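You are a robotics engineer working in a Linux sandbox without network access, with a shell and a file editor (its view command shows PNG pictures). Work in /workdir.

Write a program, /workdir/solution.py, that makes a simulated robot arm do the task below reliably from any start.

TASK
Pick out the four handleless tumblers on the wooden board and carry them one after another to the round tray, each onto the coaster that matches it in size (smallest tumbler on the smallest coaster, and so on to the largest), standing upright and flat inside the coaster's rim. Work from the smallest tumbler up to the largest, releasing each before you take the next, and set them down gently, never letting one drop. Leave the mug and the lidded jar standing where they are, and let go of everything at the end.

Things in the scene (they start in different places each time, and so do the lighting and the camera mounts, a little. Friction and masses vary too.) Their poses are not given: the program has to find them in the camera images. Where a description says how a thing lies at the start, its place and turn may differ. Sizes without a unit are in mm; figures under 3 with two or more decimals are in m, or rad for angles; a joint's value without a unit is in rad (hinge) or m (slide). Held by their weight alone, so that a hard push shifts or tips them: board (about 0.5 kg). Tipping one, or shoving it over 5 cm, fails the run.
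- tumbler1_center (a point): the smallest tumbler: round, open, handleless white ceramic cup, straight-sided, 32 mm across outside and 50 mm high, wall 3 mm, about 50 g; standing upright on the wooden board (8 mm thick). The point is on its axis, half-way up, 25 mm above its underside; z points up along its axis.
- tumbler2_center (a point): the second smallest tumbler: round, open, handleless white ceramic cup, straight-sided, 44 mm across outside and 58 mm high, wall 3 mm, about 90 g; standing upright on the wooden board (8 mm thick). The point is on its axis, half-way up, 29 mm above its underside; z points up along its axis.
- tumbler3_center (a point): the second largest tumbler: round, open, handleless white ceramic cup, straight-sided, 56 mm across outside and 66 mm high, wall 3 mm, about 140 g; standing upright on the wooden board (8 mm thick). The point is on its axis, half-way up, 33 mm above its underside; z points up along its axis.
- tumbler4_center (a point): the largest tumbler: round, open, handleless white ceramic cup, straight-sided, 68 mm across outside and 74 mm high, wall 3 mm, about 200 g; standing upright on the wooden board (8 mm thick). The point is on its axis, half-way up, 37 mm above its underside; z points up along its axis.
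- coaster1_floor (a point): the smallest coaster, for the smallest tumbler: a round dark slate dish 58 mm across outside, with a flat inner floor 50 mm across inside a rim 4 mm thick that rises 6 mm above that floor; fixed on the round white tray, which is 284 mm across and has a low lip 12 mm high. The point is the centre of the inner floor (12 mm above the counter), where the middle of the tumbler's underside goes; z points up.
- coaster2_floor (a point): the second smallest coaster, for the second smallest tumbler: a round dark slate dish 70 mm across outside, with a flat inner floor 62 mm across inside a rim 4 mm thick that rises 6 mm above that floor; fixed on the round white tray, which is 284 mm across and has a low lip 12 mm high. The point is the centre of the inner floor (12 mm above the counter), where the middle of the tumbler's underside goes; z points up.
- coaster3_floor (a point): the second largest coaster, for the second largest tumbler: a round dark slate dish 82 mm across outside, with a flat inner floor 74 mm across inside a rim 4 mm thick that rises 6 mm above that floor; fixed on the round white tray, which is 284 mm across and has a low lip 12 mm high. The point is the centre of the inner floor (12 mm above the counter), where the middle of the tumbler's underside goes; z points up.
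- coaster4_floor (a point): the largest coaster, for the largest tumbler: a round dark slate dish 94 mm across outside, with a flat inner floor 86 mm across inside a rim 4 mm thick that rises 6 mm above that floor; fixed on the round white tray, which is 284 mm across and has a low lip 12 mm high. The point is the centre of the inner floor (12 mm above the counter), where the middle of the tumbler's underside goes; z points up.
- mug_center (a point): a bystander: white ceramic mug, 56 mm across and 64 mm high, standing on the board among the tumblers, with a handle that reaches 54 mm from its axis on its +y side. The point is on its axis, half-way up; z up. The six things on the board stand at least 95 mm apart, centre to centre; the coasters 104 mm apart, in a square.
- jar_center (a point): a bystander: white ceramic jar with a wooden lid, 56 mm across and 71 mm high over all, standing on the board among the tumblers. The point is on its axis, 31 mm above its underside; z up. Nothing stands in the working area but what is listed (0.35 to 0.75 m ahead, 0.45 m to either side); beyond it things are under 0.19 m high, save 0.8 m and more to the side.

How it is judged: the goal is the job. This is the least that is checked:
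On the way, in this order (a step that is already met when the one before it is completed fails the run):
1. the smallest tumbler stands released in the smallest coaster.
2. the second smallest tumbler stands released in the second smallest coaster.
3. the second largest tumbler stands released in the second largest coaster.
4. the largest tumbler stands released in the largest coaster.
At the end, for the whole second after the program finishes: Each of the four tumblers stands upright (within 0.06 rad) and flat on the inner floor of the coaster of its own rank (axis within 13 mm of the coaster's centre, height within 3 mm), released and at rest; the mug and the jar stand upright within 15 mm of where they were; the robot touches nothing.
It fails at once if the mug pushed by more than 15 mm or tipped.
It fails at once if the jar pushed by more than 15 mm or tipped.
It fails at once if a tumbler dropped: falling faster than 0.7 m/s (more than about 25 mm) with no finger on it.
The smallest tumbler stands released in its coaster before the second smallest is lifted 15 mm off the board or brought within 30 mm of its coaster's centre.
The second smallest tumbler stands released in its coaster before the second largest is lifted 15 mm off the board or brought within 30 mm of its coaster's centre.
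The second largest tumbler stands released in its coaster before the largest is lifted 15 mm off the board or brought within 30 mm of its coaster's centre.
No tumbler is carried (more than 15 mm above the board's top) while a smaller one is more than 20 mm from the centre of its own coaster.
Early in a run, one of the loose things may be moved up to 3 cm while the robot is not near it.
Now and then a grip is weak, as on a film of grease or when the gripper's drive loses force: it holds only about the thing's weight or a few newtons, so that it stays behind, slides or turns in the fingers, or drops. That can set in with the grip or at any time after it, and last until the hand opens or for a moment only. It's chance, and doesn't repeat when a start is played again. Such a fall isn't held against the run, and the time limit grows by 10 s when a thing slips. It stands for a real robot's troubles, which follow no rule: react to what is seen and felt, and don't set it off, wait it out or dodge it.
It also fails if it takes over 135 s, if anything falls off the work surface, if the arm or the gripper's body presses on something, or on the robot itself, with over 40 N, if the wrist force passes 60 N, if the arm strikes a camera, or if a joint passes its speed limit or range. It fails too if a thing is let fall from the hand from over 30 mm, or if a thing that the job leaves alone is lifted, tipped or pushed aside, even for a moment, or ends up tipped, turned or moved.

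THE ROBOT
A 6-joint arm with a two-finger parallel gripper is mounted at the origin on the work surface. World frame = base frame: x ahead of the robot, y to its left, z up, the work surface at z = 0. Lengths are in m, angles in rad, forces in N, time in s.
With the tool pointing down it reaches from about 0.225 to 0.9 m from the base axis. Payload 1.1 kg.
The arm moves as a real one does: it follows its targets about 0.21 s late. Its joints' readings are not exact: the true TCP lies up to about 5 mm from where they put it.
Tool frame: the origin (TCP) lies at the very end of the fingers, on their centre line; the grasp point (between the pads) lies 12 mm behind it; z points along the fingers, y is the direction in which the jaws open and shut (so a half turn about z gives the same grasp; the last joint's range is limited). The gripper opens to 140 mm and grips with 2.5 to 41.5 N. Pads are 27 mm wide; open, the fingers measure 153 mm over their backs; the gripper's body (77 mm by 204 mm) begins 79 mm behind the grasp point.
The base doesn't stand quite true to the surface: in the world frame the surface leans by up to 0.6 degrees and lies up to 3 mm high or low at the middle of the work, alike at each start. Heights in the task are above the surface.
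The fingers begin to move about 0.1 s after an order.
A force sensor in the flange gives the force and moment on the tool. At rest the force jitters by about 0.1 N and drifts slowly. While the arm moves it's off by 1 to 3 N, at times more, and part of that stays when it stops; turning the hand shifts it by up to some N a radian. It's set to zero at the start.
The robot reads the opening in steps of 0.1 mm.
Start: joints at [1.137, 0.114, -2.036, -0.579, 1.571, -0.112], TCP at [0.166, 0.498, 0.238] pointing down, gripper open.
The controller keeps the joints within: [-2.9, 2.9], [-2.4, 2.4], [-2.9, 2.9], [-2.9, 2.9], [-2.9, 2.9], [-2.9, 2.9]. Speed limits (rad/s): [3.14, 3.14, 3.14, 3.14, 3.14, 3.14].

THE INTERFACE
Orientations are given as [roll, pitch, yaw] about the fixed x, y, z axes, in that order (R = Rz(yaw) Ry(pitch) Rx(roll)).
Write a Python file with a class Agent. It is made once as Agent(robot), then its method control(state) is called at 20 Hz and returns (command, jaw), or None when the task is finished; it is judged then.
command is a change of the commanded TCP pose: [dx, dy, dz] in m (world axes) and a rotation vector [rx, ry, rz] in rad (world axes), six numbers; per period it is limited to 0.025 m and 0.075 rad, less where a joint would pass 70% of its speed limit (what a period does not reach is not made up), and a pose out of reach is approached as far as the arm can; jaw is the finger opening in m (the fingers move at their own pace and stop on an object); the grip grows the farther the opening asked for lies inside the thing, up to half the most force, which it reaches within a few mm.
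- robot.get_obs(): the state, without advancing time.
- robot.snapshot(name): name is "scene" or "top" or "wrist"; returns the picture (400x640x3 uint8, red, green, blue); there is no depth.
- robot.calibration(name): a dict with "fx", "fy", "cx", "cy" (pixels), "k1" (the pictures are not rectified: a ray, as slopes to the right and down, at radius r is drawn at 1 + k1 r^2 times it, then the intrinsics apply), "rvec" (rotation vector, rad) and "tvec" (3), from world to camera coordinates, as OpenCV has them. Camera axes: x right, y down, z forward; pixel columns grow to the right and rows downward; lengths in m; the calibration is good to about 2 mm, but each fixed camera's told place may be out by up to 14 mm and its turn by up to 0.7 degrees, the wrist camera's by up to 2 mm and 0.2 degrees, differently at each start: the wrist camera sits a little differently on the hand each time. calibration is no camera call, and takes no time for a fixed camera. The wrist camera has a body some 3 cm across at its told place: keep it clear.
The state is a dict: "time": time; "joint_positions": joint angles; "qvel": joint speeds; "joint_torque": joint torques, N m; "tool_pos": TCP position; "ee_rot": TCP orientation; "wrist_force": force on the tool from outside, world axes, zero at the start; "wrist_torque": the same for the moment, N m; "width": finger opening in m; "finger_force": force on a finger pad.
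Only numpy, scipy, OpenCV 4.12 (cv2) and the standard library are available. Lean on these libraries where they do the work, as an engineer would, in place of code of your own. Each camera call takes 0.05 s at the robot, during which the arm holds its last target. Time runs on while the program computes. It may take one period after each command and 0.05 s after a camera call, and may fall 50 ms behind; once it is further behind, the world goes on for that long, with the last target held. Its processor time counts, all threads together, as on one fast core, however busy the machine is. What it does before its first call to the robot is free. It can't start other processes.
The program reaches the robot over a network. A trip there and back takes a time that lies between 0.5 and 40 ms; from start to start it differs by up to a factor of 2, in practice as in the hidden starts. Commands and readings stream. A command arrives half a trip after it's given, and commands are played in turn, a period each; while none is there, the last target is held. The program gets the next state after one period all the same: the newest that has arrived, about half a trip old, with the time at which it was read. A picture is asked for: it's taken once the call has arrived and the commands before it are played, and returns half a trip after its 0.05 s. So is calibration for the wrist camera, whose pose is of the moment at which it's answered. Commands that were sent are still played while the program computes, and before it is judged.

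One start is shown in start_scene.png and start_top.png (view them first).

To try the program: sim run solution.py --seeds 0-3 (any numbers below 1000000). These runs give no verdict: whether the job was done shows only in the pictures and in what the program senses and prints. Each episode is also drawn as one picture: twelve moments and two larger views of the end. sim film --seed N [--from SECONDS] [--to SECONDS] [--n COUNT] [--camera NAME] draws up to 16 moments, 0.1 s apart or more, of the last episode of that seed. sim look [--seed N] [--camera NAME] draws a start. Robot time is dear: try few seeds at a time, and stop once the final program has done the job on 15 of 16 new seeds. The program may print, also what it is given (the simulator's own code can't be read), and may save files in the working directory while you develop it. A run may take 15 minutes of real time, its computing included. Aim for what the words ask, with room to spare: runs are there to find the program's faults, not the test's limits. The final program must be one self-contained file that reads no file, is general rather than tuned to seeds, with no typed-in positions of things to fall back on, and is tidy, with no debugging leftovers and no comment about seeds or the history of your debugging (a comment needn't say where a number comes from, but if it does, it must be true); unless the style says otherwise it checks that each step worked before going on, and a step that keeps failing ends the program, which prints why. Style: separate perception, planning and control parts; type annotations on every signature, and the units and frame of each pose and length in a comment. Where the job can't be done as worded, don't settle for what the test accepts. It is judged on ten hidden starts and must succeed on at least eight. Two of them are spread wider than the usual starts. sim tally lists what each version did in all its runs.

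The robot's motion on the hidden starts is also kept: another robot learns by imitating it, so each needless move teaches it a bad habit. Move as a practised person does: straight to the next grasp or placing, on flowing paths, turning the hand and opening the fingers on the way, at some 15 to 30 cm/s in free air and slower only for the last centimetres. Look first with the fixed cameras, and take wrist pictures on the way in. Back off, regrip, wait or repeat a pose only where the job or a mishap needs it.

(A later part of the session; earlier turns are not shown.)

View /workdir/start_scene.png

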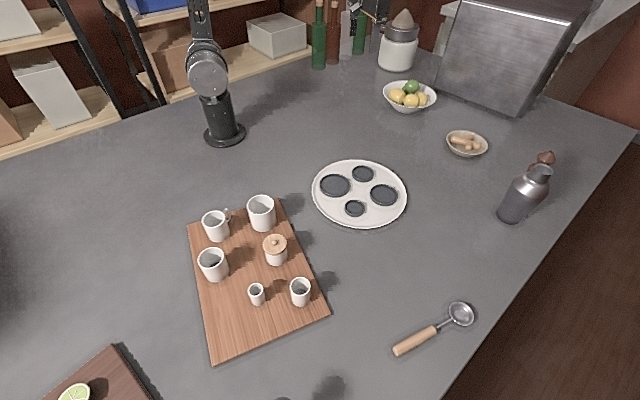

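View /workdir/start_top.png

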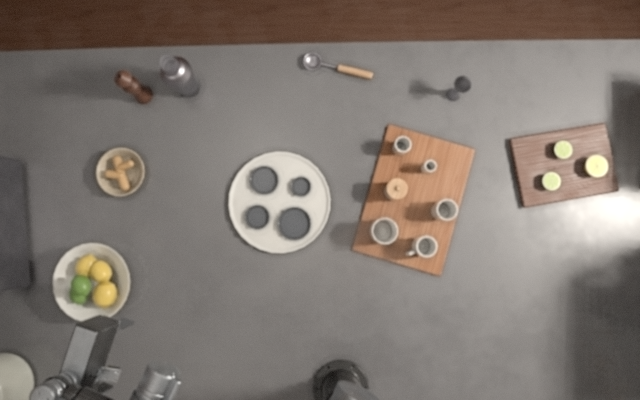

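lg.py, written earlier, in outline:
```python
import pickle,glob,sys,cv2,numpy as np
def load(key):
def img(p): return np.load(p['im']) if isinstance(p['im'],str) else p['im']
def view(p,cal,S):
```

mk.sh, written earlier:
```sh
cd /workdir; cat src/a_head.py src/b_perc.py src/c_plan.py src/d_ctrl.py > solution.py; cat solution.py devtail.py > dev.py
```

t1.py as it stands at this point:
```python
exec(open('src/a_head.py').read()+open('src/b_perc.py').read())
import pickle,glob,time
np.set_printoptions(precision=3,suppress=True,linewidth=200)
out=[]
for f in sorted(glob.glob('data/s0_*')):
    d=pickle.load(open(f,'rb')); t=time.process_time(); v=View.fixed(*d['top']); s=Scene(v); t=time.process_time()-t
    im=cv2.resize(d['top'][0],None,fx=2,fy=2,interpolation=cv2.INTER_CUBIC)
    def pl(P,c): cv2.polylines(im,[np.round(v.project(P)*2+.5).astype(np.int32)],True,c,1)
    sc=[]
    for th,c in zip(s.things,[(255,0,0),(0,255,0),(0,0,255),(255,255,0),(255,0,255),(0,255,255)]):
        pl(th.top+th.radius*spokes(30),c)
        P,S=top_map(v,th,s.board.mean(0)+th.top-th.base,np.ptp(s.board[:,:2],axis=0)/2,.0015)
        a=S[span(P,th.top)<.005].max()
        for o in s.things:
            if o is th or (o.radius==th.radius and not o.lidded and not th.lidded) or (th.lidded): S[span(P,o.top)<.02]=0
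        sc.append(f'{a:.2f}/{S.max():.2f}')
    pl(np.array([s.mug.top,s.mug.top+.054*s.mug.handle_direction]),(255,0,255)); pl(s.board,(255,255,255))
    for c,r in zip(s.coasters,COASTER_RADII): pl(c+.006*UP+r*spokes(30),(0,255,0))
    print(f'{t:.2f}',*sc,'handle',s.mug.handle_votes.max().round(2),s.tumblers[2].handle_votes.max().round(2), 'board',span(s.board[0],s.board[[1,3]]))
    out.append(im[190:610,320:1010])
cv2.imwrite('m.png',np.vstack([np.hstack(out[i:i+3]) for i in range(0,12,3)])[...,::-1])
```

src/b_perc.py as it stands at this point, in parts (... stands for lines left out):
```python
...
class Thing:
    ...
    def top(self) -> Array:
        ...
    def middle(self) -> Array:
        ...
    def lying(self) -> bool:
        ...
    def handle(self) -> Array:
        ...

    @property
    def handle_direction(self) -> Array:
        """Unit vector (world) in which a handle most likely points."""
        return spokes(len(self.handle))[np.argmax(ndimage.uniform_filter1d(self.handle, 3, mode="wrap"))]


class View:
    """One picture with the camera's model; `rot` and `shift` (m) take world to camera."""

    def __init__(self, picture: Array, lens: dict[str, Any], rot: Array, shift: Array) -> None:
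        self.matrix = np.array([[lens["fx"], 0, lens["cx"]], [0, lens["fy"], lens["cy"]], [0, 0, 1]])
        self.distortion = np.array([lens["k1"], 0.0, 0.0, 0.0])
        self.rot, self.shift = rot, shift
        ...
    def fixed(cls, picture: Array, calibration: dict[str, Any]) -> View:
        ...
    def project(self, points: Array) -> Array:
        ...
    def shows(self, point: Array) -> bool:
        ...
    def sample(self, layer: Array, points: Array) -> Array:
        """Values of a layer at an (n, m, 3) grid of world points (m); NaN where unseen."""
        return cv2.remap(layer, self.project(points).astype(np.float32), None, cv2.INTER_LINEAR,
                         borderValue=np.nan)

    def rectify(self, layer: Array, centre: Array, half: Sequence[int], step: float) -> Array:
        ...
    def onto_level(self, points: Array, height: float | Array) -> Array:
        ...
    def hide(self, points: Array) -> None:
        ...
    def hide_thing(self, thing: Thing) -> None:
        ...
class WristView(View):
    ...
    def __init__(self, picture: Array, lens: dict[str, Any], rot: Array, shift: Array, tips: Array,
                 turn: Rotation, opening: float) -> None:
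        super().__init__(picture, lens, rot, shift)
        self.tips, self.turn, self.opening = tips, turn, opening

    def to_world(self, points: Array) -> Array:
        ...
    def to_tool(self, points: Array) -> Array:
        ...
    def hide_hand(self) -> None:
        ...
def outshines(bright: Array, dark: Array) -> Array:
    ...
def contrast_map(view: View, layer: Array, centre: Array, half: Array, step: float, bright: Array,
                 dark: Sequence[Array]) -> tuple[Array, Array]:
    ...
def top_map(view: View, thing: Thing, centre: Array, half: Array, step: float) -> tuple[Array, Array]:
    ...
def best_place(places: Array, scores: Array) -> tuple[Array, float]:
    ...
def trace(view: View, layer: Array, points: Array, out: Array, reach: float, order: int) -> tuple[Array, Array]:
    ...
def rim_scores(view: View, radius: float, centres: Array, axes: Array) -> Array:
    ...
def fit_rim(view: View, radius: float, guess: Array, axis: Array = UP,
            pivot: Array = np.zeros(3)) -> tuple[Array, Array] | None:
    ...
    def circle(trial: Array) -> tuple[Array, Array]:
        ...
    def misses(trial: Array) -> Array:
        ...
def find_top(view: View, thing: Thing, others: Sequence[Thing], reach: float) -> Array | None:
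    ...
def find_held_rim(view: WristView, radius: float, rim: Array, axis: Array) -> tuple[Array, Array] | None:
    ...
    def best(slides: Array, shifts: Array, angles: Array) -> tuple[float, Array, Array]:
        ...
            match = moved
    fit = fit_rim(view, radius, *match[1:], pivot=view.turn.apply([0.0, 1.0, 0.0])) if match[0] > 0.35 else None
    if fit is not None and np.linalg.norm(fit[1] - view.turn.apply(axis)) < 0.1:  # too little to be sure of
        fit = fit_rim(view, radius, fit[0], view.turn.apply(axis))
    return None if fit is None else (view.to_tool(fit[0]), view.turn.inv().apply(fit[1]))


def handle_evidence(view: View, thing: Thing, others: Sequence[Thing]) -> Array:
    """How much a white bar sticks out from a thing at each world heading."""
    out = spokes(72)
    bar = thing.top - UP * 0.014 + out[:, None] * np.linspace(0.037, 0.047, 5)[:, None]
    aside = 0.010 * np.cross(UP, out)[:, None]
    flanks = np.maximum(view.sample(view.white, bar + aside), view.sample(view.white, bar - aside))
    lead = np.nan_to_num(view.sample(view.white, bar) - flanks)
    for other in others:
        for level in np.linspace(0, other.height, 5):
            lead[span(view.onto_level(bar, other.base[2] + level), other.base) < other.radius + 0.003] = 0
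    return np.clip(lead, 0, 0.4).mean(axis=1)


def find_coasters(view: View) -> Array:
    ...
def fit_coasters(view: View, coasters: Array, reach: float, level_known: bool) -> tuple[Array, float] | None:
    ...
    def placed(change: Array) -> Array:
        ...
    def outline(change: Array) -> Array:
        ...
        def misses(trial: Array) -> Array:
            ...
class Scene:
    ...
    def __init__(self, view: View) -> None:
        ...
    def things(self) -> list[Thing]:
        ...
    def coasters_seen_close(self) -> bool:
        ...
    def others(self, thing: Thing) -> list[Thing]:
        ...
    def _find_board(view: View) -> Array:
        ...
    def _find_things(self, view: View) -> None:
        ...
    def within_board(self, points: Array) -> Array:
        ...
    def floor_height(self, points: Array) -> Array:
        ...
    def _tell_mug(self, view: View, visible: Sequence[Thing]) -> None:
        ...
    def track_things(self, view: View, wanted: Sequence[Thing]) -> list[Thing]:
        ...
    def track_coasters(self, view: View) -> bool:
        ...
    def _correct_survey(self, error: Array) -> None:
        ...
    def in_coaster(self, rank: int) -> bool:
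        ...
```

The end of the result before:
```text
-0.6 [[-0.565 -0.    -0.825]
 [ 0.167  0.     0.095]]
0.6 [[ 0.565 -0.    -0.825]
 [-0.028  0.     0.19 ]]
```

```bash
cd /workdir; cat > t9.py <<'E'
from lg import *
I=[]
for key in sys.argv[1:]:
    rows,pics,cal,S=load(key); first=True;n=0
    for p in pics:
        if p['n']!='wrist' or p['row']>=len(rows): continue
        st,pose,jaw,cpu,rim,th,_,_=rows[p['row']-1]
        if rim is None or st['finger_force']<5: first=True; continue
        v,tips,turn=view(p,cal,S); k=int(round((st['width']-.031)/.012)); r=TUMBLER_SIZES[k][0]
        if first: prior=rim;n=0; print(key,k,'prior',1e3*rim,'old first',1e3*rows[p['row']][4],'tips',tips[2],'base',th[k][2])
        first=False;n+=1
        if n in(1,6):
            im=cv2.resize(img(p)[205:355,195:345],None,fx=2.5,fy=2.5,interpolation=cv2.INTER_CUBIC)
            for q in v.project(v.to_world(prior)+(r-.0015)*spokes(24)): cv2.circle(im,tuple(np.round((q-[195,205]+.5)*2.5-.5).astype(int)),1,(255,0,0),-1)
            I.append(im)
sheet(I[:20],5)
E
python3 t9.py 7402177 1110514 4929546
```

View /workdir/m.png

```text
7402177 0 prior [ -0.077   -0.     -31.3988] old first [  0.4661   0.0549 -36.8146] tips 0.020970850009386928 base 0.002366629205281176
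1110514 0 prior [ -1.2026  -0.     -34.8556] old first [  0.919    0.6485 -38.0836] tips 0.018997077635958124 base 0.0038593521171949446
1110514 0 prior [ -1.5915  -0.     -32.3742] old first [ -0.7457   0.2282 -33.6444] tips 0.01564631636108789 base -0.0019864858166907945
1110514 1 prior [ -1.0596   0.     -38.845 ] old first [  2.0868   1.0348 -45.2704] tips 0.02500453780145446 base 0.005853605382374699
1110514 2 prior [ -0.7986   0.     -42.1932] old first [ -1.2933   0.2402 -42.4258] tips 0.02955384992605708 base 0.005759770180010837
1110514 3 prior [ -1.0678   0.     -45.3606] old first [ -0.5411   0.2792 -45.8686] tips 0.03390021161540229 base 0.005274887527864133
1110514 3 prior [ -0.9809   0.     -46.2885] old first [ -0.8409   0.3979 -45.9305] tips 0.026845580264286843 base -0.0008549864382563915
4929546 0 prior [ -1.1883   0.     -33.4448] old first [  0.184   -1.2096 -36.8472] tips 0.018768763739145083 base 0.0022343689801017225
4929546 1 prior [ -0.5729   0.     -36.7963] old first [  2.7407  -0.2248 -42.8997] tips 0.024956709461471223 base 0.003757294415834861
4929546 2 prior [ -0.4228   0.     -42.9929] old first [ -0.318   -1.1182 -43.466 ] tips 0.02793653981237723 base 0.004934634149525968
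4929546 3 prior [ -0.7031   0.     -46.9674] old first [ -0.7084  -1.1604 -47.7272] tips 0.03200030428296284 base 0.004979663487247002
```

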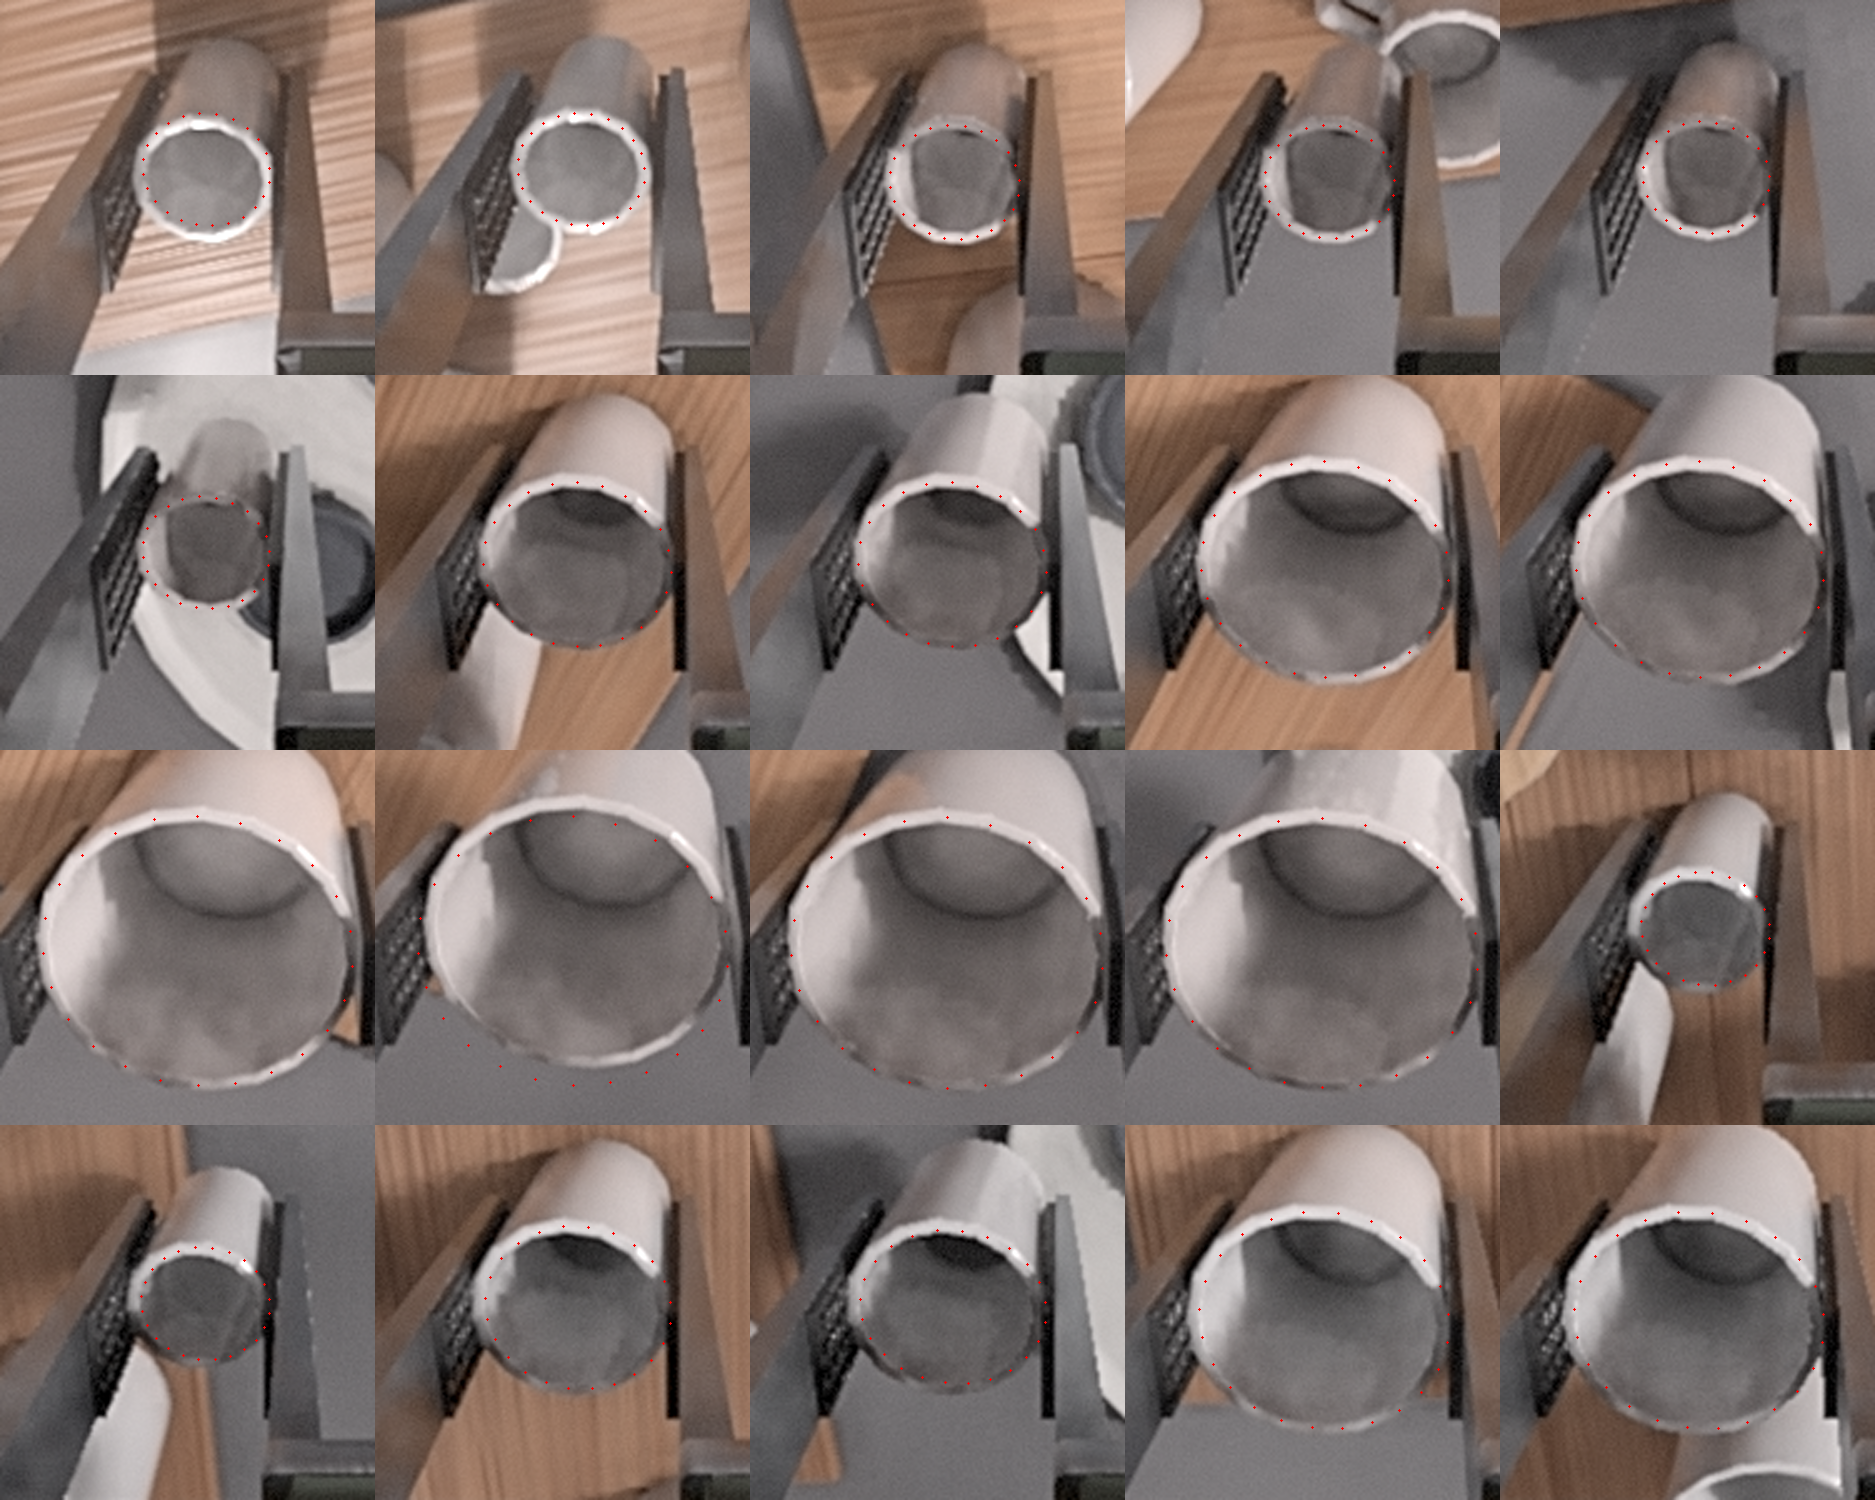

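```bash
cd /workdir; mkdir -p data/keep; cat dev.py lay.py > devlay.py; sim run devlay.py --seeds 10-12
```

```text
seed 10: ran (63.85 s, 0.08 s of it while the program computed)
  peaks (forces smoothed over 0.04 s; joint_speed as a share of its limit): {'wrist_N': 7.16, 'joint_speed': 0.49}
  printed:
    log /workdir/data/r_1799225107537528130.pkl
    0 [ 0.5     0.01   -0.0056] 0.7448471639173366 0.8 [-0.4165  0.7024 -2.5397 -2.0607  2.2908 -1.0129]
      pic 11.25
      pic 12.7
      pic 14.26
    1 [ 0.6018 -0.257   0.0094] -1.1285973672832557 -0.8 [-0.6182  0.8558 -1.1763  0.2683  1.9278  0.3726]
      pic 26.52
      pic 27.97
      pic 29.52
    2 [ 0.62   -0.02   -0.0056] -1.0234855703324104 -0.8 [-0.3058  0.726  -1.4554  0.0467  2.0608  0.5474]
      pic 41.93
      pic 43.38
      pic 44.93
    3 [ 0.5478 -0.3412  0.0094] 0.8892669530979342 0.8 [-0.907   0.6423 -1.8432 -0.6884  2.347  -1.8893]
      pic 58.1
      pic 59.55
      pic 61.1
seed 11: ran (64.61 s, 0.23 s of it while the program computed)
  peaks (forces smoothed over 0.04 s; joint_speed as a share of its limit): {'wrist_N': 4.68, 'joint_speed': 0.52}
  printed:
    log /workdir/data/r_1799225107542860494.pkl
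    0 [ 0.5018 -0.2257  0.0158] -0.2368933826557298 -0.8 [-0.4605  0.7115 -1.4366  0.2076  1.4112 -0.1575]
      pic 12.15
      pic 13.61
      pic 15.16
    1 [ 0.4992 -0.2155  0.0175] -0.489443001315119 -0.8 [-0.5082  0.7033 -1.4478  0.2172  1.5571 -0.0132]
      pic 27.87
      pic 29.32
      pic 30.88
    2 [ 0.4452 -0.2996  0.0175] 0.19326603104205842 0.8 [-1.0021  0.6819 -2.4298 -1.9029  2.3031 -1.0552]
      pic 43.18
      pic 44.63
      pic 46.19
    3 [ 0.4452 -0.2996  0.0175] -0.7836152331152276 0.8 [-0.6625  0.8874 -2.4582 -2.5734  1.4837  0.0844]
      pic 58.85
      pic 60.3
      pic 61.86
seed 12: ran (63.18 s, 0.1 s of it while the program computed)
  peaks (forces smoothed over 0.04 s; joint_speed as a share of its limit): {'wrist_N': 4.41, 'joint_speed': 0.5}
  printed:
    log /workdir/data/r_1799225107648599049.pkl
    0 [0.4979 0.3385 0.012 ] -1.1987092676598723 0.8 [ 0.7583  0.6362 -1.7685 -0.4625  0.8424  2.1005]
      pic 14.27
      pic 15.72
      pic 17.27
    1 [0.59 0.08 0.  ] -0.6051408915963824 -0.8 [-0.1002  0.733  -1.4144  0.1544  1.9242  0.3683]
      pic 28.93
      pic 30.39
      pic 31.94
    2 [0.4409 0.2569 0.0066] -1.0479362252264308 0.8 [ 0.7352  0.4991 -2.1603 -0.8737  0.7918  1.8722]
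      pic 42.7
      pic 44.16
      pic 45.71
    3 [ 0.58  -0.13   0.008] -0.7800607274362181 0.8 [-0.1525  0.83   -2.266  -2.2215  1.1348  0.4672]
      pic 57.42
      pic 58.87
      pic 60.42
seed 10 drawn, picture: /workdir/pics/film_27_10.png
seed 11 drawn, picture: /workdir/pics/film_27_11.png
seed 12 drawn, picture: /workdir/pics/film_27_12.png
3 run
```

```bash
cd /workdir; cat > t10.py <<'E'
from lg import *
L={'7528130':[11.25,26.52,41.93,58.1],'2860494':[12.15,27.87,43.18,58.85],'8599049':[14.27,28.93,42.7,57.42]}
if __name__=='__main__':
  I=[]
  for key,ts in L.items():
    rows,pics,cal,S=load(key)
    for t in ts:
        for d in (0,1.45,3.0): I.append(img(min(pics,key=lambda p:abs(p['t']-t-d+.05)))[60:370,140:460])
  sheet(I,6)
E
python3 t10.py
```

View /workdir/m.png

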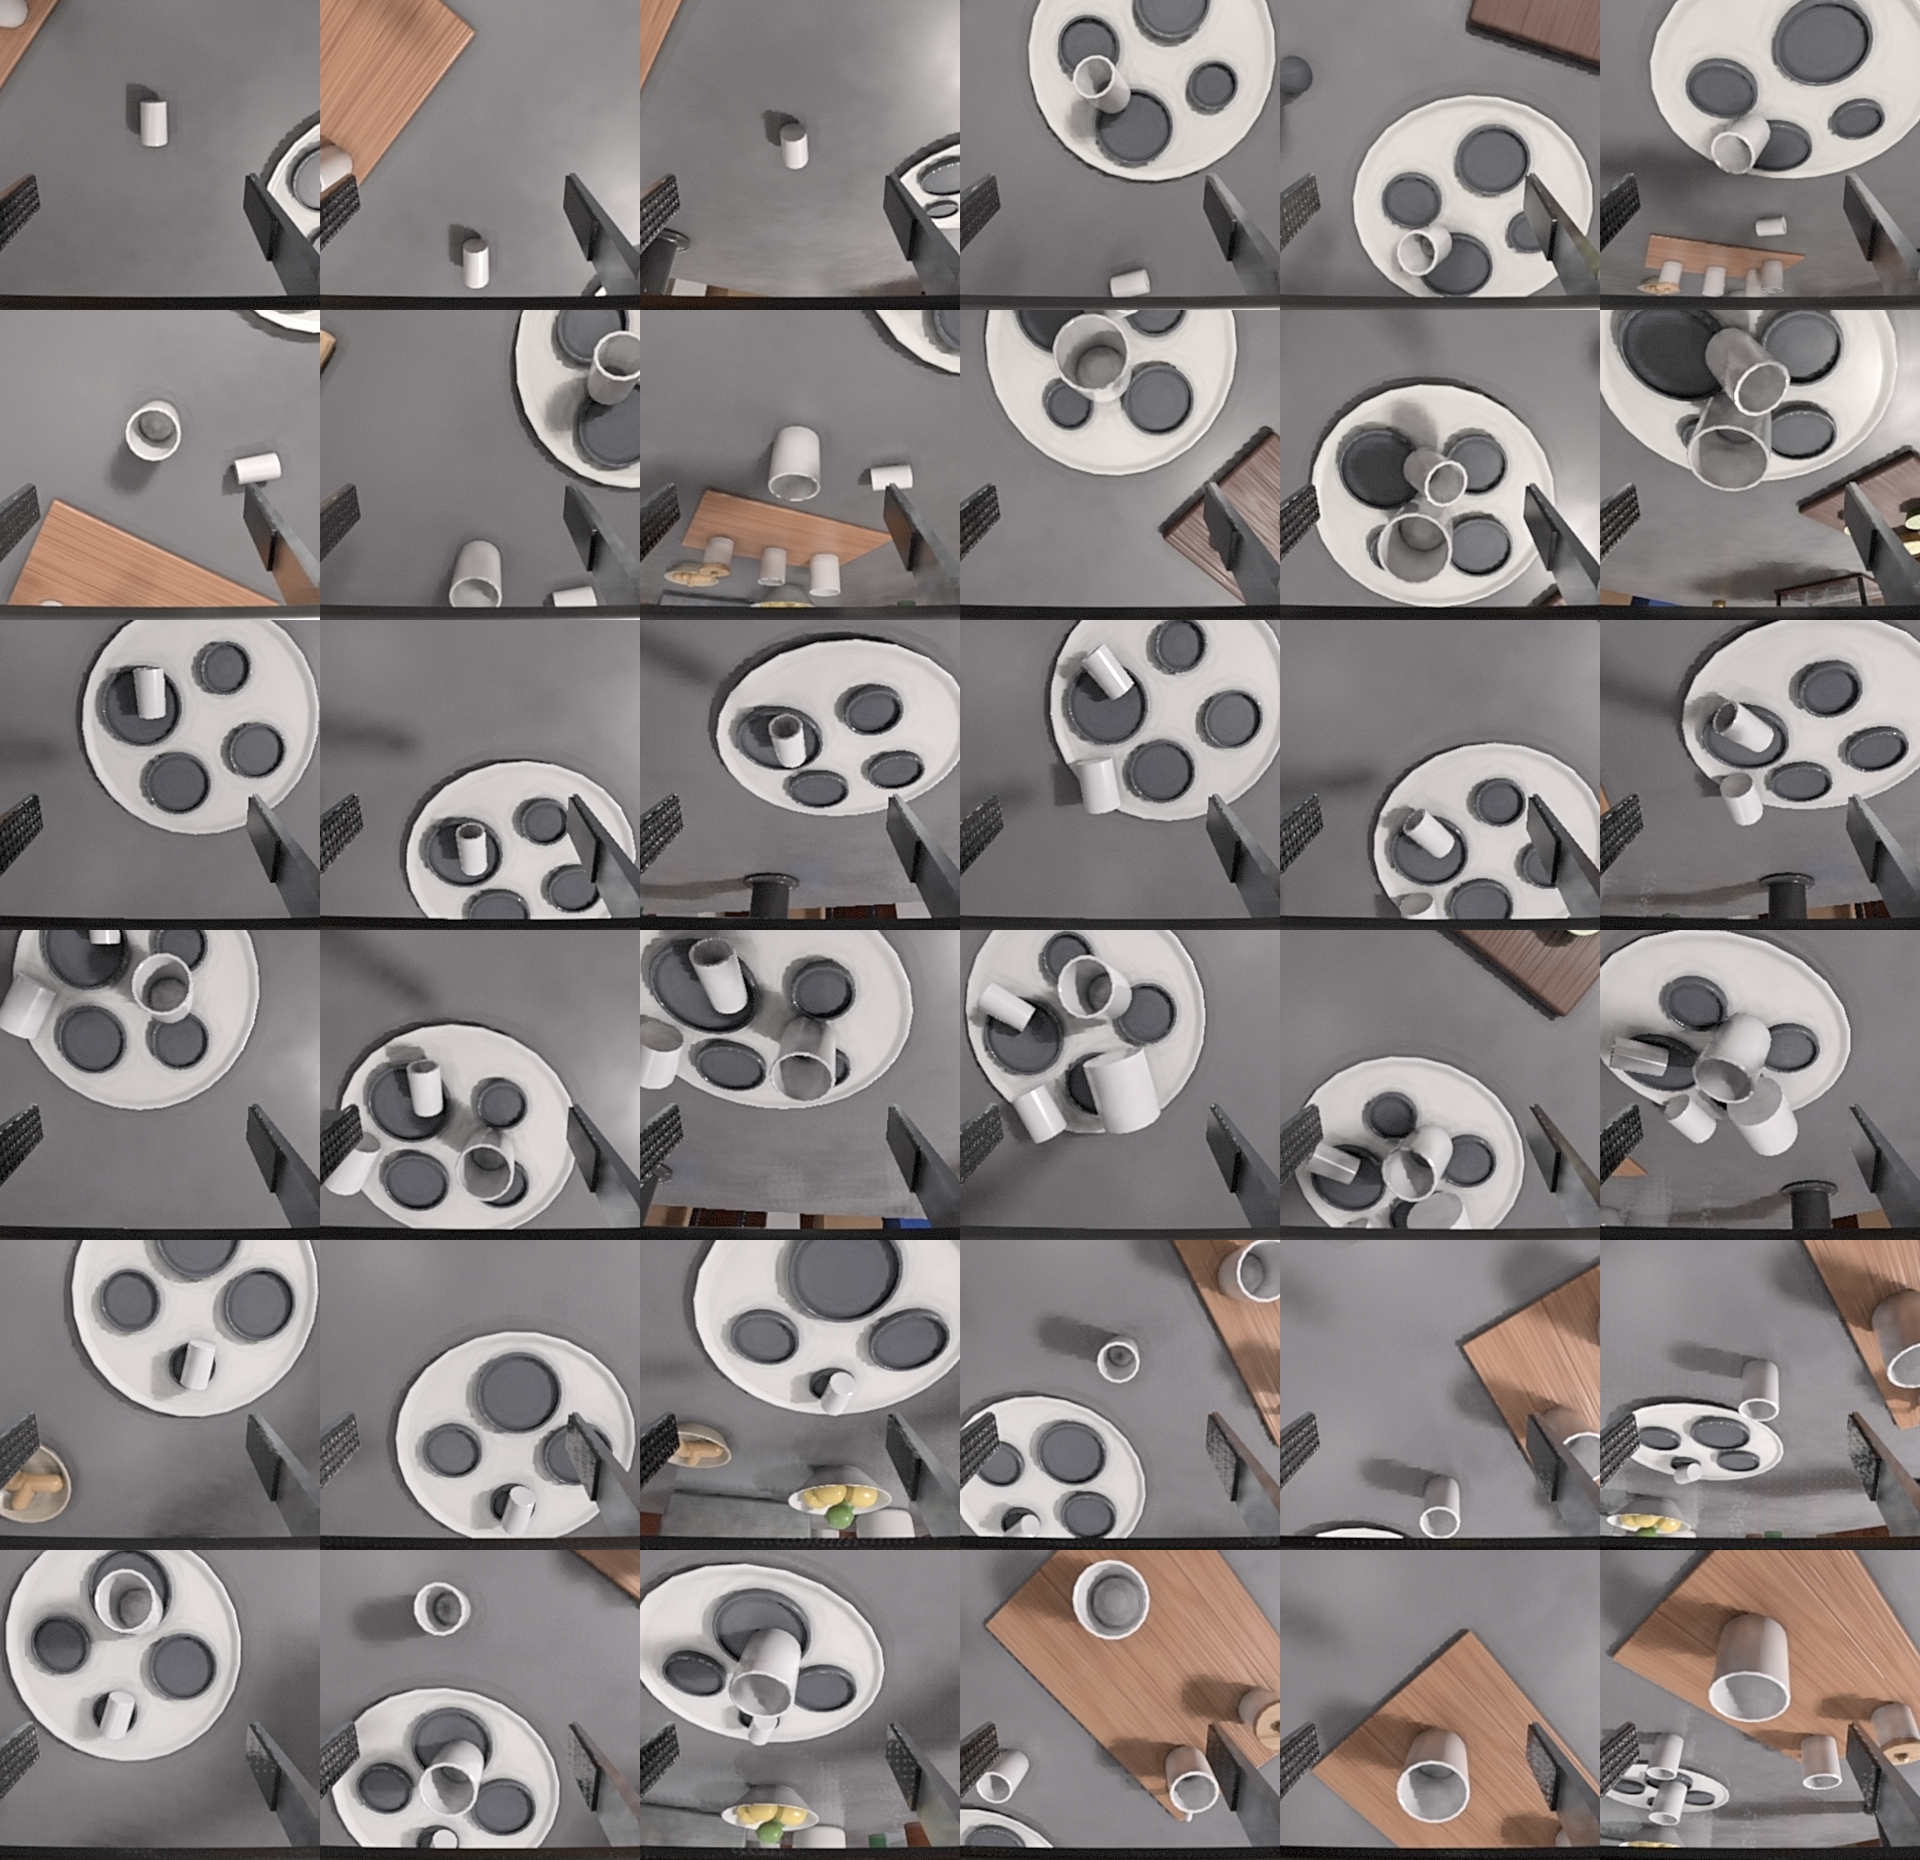

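```bash
cd /workdir; python3 - <<'E'
s=open('src/b_perc.py').read()
i=s.index('def handle_evidence')
s=s[:i]+'''def rim_has_moved(before: WristView, after: WristView, radius: float, rim: Array, axis: Array) -> bool:
    """Whether a held tumbler's rim (centre in tool, m; axis in tool) looks displaced between two views."""
    reach, margin = 14, 3  # pixels
    ring = before.project(before.to_world(rim) + radius * spokes_about(before.turn.apply(axis), 32))
    left, top = np.floor(ring.min(axis=0)).astype(int) - margin
    right, bottom = np.ceil(ring.max(axis=0)).astype(int) + margin
    mask = np.zeros((bottom - top, right - left), np.uint8)
    cv2.fillConvexPoly(mask, np.round(ring - [left, top]).astype(np.int32), 1)

    def detail(view: WristView, border: int) -> Array:
        patch = cv2.getRectSubPix(view.grey, (right - left + 2 * border, bottom - top + 2 * border),
                                  ((left + right - 1) / 2, (top + bottom - 1) / 2))
        return np.tanh((cv2.GaussianBlur(patch, None, 0.8) - cv2.GaussianBlur(patch, None, 2.5)) / 0.05)

    match = cv2.matchTemplate(detail(after, reach), detail(before, 0), cv2.TM_CCORR_NORMED, mask=mask)
    in_place = match[reach - 1:reach + 2, reach - 1:reach + 2].max()
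    return bool(in_place < 0.35 or in_place < match.max() - 0.03)


def outline_scores(view: View, thing: Thing, middles: Array, axes: Array, gap: float) -> Array:
    """How well, from 0 to 1, the outline of a tumbler shows within `gap` (m) when it has each of
    the given middles (world, m) and axes."""
    middles, axes = middles[:, None], axes[:, None]
    along = np.sum((view.eye - middles) * axes, axis=-1, keepdims=True)
    front = view.eye - middles - along * axes
    distance = np.linalg.norm(front, axis=-1, keepdims=True) + 1e-9
    front = front / distance
    flank = np.cross(axes, front)
    graze = np.arccos(np.minimum(thing.radius / distance, 1))  # where the line of sight touches the wall

    side, arc = np.linspace(-0.4, 0.4, 6)[:, None], np.linspace(-0.8, 0.8, 6)[:, None]
    angles = [sign * graze + 0 * side for sign in (-1, 1)]
    angles += [np.where(sign * along > thing.height / 2, np.pi + (np.pi - graze) * arc, graze * arc)
               for sign in (-1, 1)]
    angles = np.concatenate(angles, axis=1)
    shares = np.vstack([side, side, 0 * arc - 0.5, 0 * arc + 0.5])
    out = front * np.cos(angles) + flank * np.sin(angles)
    points = middles + thing.radius * out + thing.height * shares * axes
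    normals = np.cross(np.where(np.abs(shares) < 0.5, axes, np.cross(axes, out)), points - view.eye)
    normals *= gap / np.linalg.norm(normals, axis=-1, keepdims=True)
    one, other = (view.project(points + sign * normals).astype(np.float32) for sign in (-1, 1))
    step = sum(np.abs(read(layer, one) - read(layer, other)) for layer in (view.white, view.warmth))
    return np.nan_to_num(np.tanh(step / 0.12)).mean(axis=1)


def refine_outline(view: View, thing: Thing, poses: Callable[[Array], tuple[Array, Array]],
                   steps: Array) -> tuple[Thing, float]:
    """Search ever finer grids of changes, `steps` apart at first, for the best outline.  `poses`
    turns changes into middles (world, m) and axes.  Returns the tumbler so placed and its score."""
    grid = np.stack(np.meshgrid(*[np.arange(-2, 3)] * len(steps)), axis=-1).reshape(-1, len(steps))
    best = np.zeros(len(steps))
    for scale, gap in ((1.0, 0.0022), (0.5, 0.0016), (0.25, 0.0012)):
        changes = best + grid * steps * scale
        middles, axes = poses(changes)
        scores = outline_scores(view, thing, middles, axes, gap)
        index = np.argmax(scores)
        best = changes[index]
    return replace(thing, base=middles[index] - axes[index] * thing.height / 2, axis=axes[index]), scores[index]


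def fit_lean(view: View, thing: Thing) -> Thing:
    """A standing tumbler whose rim is known, leaning as its outline shows."""
    def poses(changes: Array) -> tuple[Array, Array]:
        axes = Rotation.from_rotvec(np.pad(changes, ((0, 0), (0, 1)))).apply(UP)
        return thing.top - axes * thing.height / 2, axes

    leaning, score = refine_outline(view, thing, poses, np.array([0.12, 0.12]))
    _, upright_score = refine_outline(view, thing, poses, np.array([0.015, 0.015]))
    return leaning if score > upright_score + 0.06 else thing


def fit_lying(view: View, thing: Thing) -> tuple[Thing, float]:
    """A lying tumbler placed more exactly, and how well it shows from 0 to 1."""
    def poses(changes: Array) -> tuple[Array, Array]:
        yaws = np.arctan2(thing.axis[1], thing.axis[0]) + changes[:, 2]
        return thing.middle + changes * [1, 1, 0], heading(yaws)

    return refine_outline(view, thing, poses, np.array([0.002, 0.002, 0.08]))


def find_lying(view: View, thing: Thing, places: Array) -> tuple[Thing, float]:
    """The best match for a lying tumbler with its middle near one of the places (world, m), and
    its score from 0 to 1.  Which end is the open one is left undecided."""
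    body = places[:, None] + 0.6 * thing.radius * spokes(8)
    counter = np.nanpercentile(view.white[::8, ::8], 25)
    ceramic = (view.sample(view.white, body) > counter + 0.1) & (view.sample(view.warmth, body) < 0.18)
    places = places[ceramic.mean(axis=1) > 0.7]
    if len(places) == 0:
        return thing, 0.0
    axes = spokes(28)[:14]
    scores = np.array([outline_scores(view, thing, places, np.tile(axis, (len(places), 1)), 0.003) for axis in axes])
    fits = []
    for _ in range(12):
        turn, place = np.unravel_index(np.argmax(scores), scores.shape)
        base = places[place] - axes[turn] * thing.height / 2
        fits.append(fit_lying(view, replace(thing, base=base, axis=axes[turn])))
        scores[np.ix_(np.abs(axes @ axes[turn]) > 0.95, span(places, places[place]) < 0.008)] = 0
    return max(fits, key=lambda fit: fit[1])


def end_unevenness(view: View, thing: Thing) -> float:
    """Spread of log brightness over the end that a lying tumbler's axis points to: its flat
    underside is even, its opening is not."""
    radii = (thing.radius - WALL) * np.linspace(0.2, 0.85, 5)[:, None, None]
    values = view.sample(view.white, thing.top + radii * spokes_about(thing.axis, 24))
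    return float(np.diff(np.nanpercentile(values, [15, 85]))[0])


'''+s[i:]
s=s.replace('''        return cv2.remap(layer, self.project(points).astype(np.float32), None, cv2.INTER_LINEAR,
                         borderValue=np.nan)''','''        return read(layer, self.project(points).astype(np.float32))''')
s=s.replace('''class View:''','''def read(layer: Array, pixels: Array) -> Array:
    """Values of a picture layer at an (n, m, 2) grid of pixels; NaN where unseen."""
    return cv2.remap(layer, pixels, None, cv2.INTER_LINEAR, borderValue=np.nan)


class View:''')
s=s.replace("        self.tips, self.turn, self.opening = tips, turn, opening\n","        self.tips, self.turn, self.opening = tips, turn, opening\n        self.grey = self.white.copy()  # with nothing blanked out\n")
s=s.replace("    return bool(in_place < 0.35","    global DBG; DBG=in_place,match.max()\n    return bool(in_place < 0.35")
open('src/b_perc.py','w').write(s)
E
sh mk.sh; cat > t11.py <<'E'
import lg
from lg import *
import collections
for key in sys.argv[1:]:
    rows,pics,cal,S=load(key); print(key); res=collections.defaultdict(list); ref=None
    for p in pics:
        if p['n']!='wrist' or p['row']>=len(rows): continue
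        st,pose,jaw,cpu,rim,th,_,_=rows[p['row']-1]
        if rim is None or st['width']<.025: ref=None; continue
        v,tips,turn=view(p,cal,S); k=int(round((st['width']-.031)/.012)); r=TUMBLER_SIZES[k][0]
        if ref is None: ref=v; rim0=rim; continue
        m=rim_has_moved(ref,v,r,rim0,-UP); res[k].append(f"{'MOVED' if m else ''}{lg.DBG[0]:.2f}/{lg.DBG[1]:.2f}")
    for k in res: print(' ',k,*res[k])
E
python3 t11.py 1110514 4929546 8492632 7402177
cat > t12.py <<'E'
from lg import *
from t10 import L
import time
I=[]
def draw(im,v,th,c):
    ring=th.radius*spokes_about(th.axis,24)
    for e in (th.base,th.top): cv2.polylines(im,[np.round(v.project(e+ring)*2+.5).astype(np.int32)],True,c,1)
for key,ts in L.items():
    rows,pics,cal,S=load(key); sc=Scene(View.fixed(img(pics[0]),cal['top']))
    for k,t in enumerate(ts):
        p=min(pics,key=lambda p:abs(p['t']-t+.05)); v,tips,turn=view(p,cal,S); v.hide_hand()
        R_=rows[p['row']]; sc.board=sc.board+sc.top_error; sc.coasters=R_[6]
        th=Thing(*TUMBLER_SIZES[k],np.zeros(3)); c=tips+turn.apply([.05,0,0]); c[2]=0
        g=c+np.mgrid[-.14:.14:.004,-.14:.14:.004,0:1].reshape(3,-1).T; g[:,2]=sc.floor_height(g)+th.radius
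        t0=time.process_time(); f,s=find_lying(v,th,g); t0=time.process_time()-t0
        top,su=best_place(*top_map(v,th,c+UP*(th.height+.008),np.full(2,.14),.001))
        im=cv2.resize(img(p),None,fx=2,fy=2,interpolation=cv2.INTER_CUBIC); msg=''
        rim=fit_rim(v,th.radius,top)
        if su>.55 and rim:
            u=fit_lean(v,replace(th,base=rim[0]-UP*th.height)); draw(im,v,u,(0,0,255)); msg=f'up z={rim[0][2]-th.height:.3f} lean {u.axis[:2]}'
        else:
            draw(im,v,f,(255,0,0))
            p=min(pics,key=lambda p:abs(p['t']-t-2.95)); v2,_,turn=view(p,cal,S); v2.hide_hand()
            if f.axis@turn.apply([1,0,0])<0: f=replace(f,base=f.top,axis=-f.axis)
            f2,s2=fit_lying(v2,f); msg=f'second {s2:.2f} shift {1e3*(f2.middle-f.middle)} uneven {end_unevenness(v2,f2):.3f}'
        print(key,k,f'lying {s:.2f} ({t0:.2f}s) upright {su:.2f}',msg); I.append(im[60:560,360:840])
sheet(I,4)
E
python3 t12.py
```

View /workdir/m.png

```text
1110514
  0 0.98/0.98 0.98/0.98 0.95/0.95 0.95/0.95 0.97/0.97 0.95/0.95 MOVED0.02/0.32 0.98/0.98 0.98/0.98 0.98/0.98 0.95/0.95 0.89/0.89 0.87/0.87
  1 0.96/0.96 0.96/0.96 0.93/0.93 0.92/0.92 0.88/0.88 0.81/0.81
  2 0.97/0.97 0.96/0.96 0.96/0.96 0.93/0.93 0.90/0.90 0.86/0.86 0.71/0.71 0.66/0.66
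  3 0.97/0.97 0.95/0.95 0.93/0.93 0.95/0.95 MOVED0.04/0.34 MOVED0.03/0.11 0.96/0.96 0.94/0.94 0.94/0.94 0.93/0.93 0.90/0.90 0.85/0.85 0.79/0.79
4929546
  0 0.94/0.94 0.90/0.90 0.89/0.89 0.92/0.92 0.93/0.93 0.87/0.87 0.75/0.75 0.74/0.74
  1 0.95/0.95 0.95/0.95 0.92/0.92 0.84/0.84 0.87/0.87 0.83/0.83 0.72/0.72 0.70/0.70
  2 0.95/0.95 0.94/0.94 0.94/0.94 0.91/0.91 0.89/0.89 0.83/0.83 0.83/0.83 0.72/0.72
  3 0.95/0.95 0.94/0.94 0.95/0.95 0.93/0.93 0.88/0.88 0.80/0.80
8492632
  0 0.99/0.99 0.97/0.97 0.97/0.97 0.96/0.96 MOVED-0.01/0.25
7402177
  0 0.99/0.99 0.98/0.98 0.98/0.98 0.98/0.98 MOVED0.50/0.91 MOVED0.17/0.20
7528130 0 lying 0.97 (0.13s) upright 0.25 second 0.93 shift [-0.5 -1.   0. ] uneven 0.129
7528130 1 lying 0.69 (0.15s) upright 0.51 second 0.57 shift [ 1. -2.  0.] uneven 0.139
7528130 2 lying 0.51 (0.11s) upright 0.70 up z=-0.001 lean [0. 0.]
7528130 3 lying 0.67 (0.20s) upright 0.68 up z=0.007 lean [ 0.0296 -0.2667]
2860494 0 lying 0.97 (0.19s) upright 0.41 second 1.00 shift [-0.5 -0.5  0. ] uneven 0.382
2860494 1 lying 0.78 (0.16s) upright 0.45 second 0.79 shift [-4.  1.  0.] uneven 0.193
2860494 2 lying 0.75 (0.31s) upright 0.80 up z=0.005 lean [-0.1197 -0.0299]
2860494 3 lying 0.87 (0.20s) upright 0.36 second 0.77 shift [-7.   6.5  0. ] uneven 0.092
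8599049 0 lying 0.85 (0.30s) upright 0.26 second 0.77 shift [ 0.  -2.5  0. ] uneven 0.030
8599049 1 lying 0.64 (0.21s) upright 0.87 up z=-0.003 lean [0. 0.]
8599049 2 lying 0.72 (0.25s) upright 0.86 up z=0.010 lean [ 0.0898 -0.0599]
8599049 3 lying 0.74 (0.06s) upright 0.89 up z=0.010 lean [0. 0.]
```

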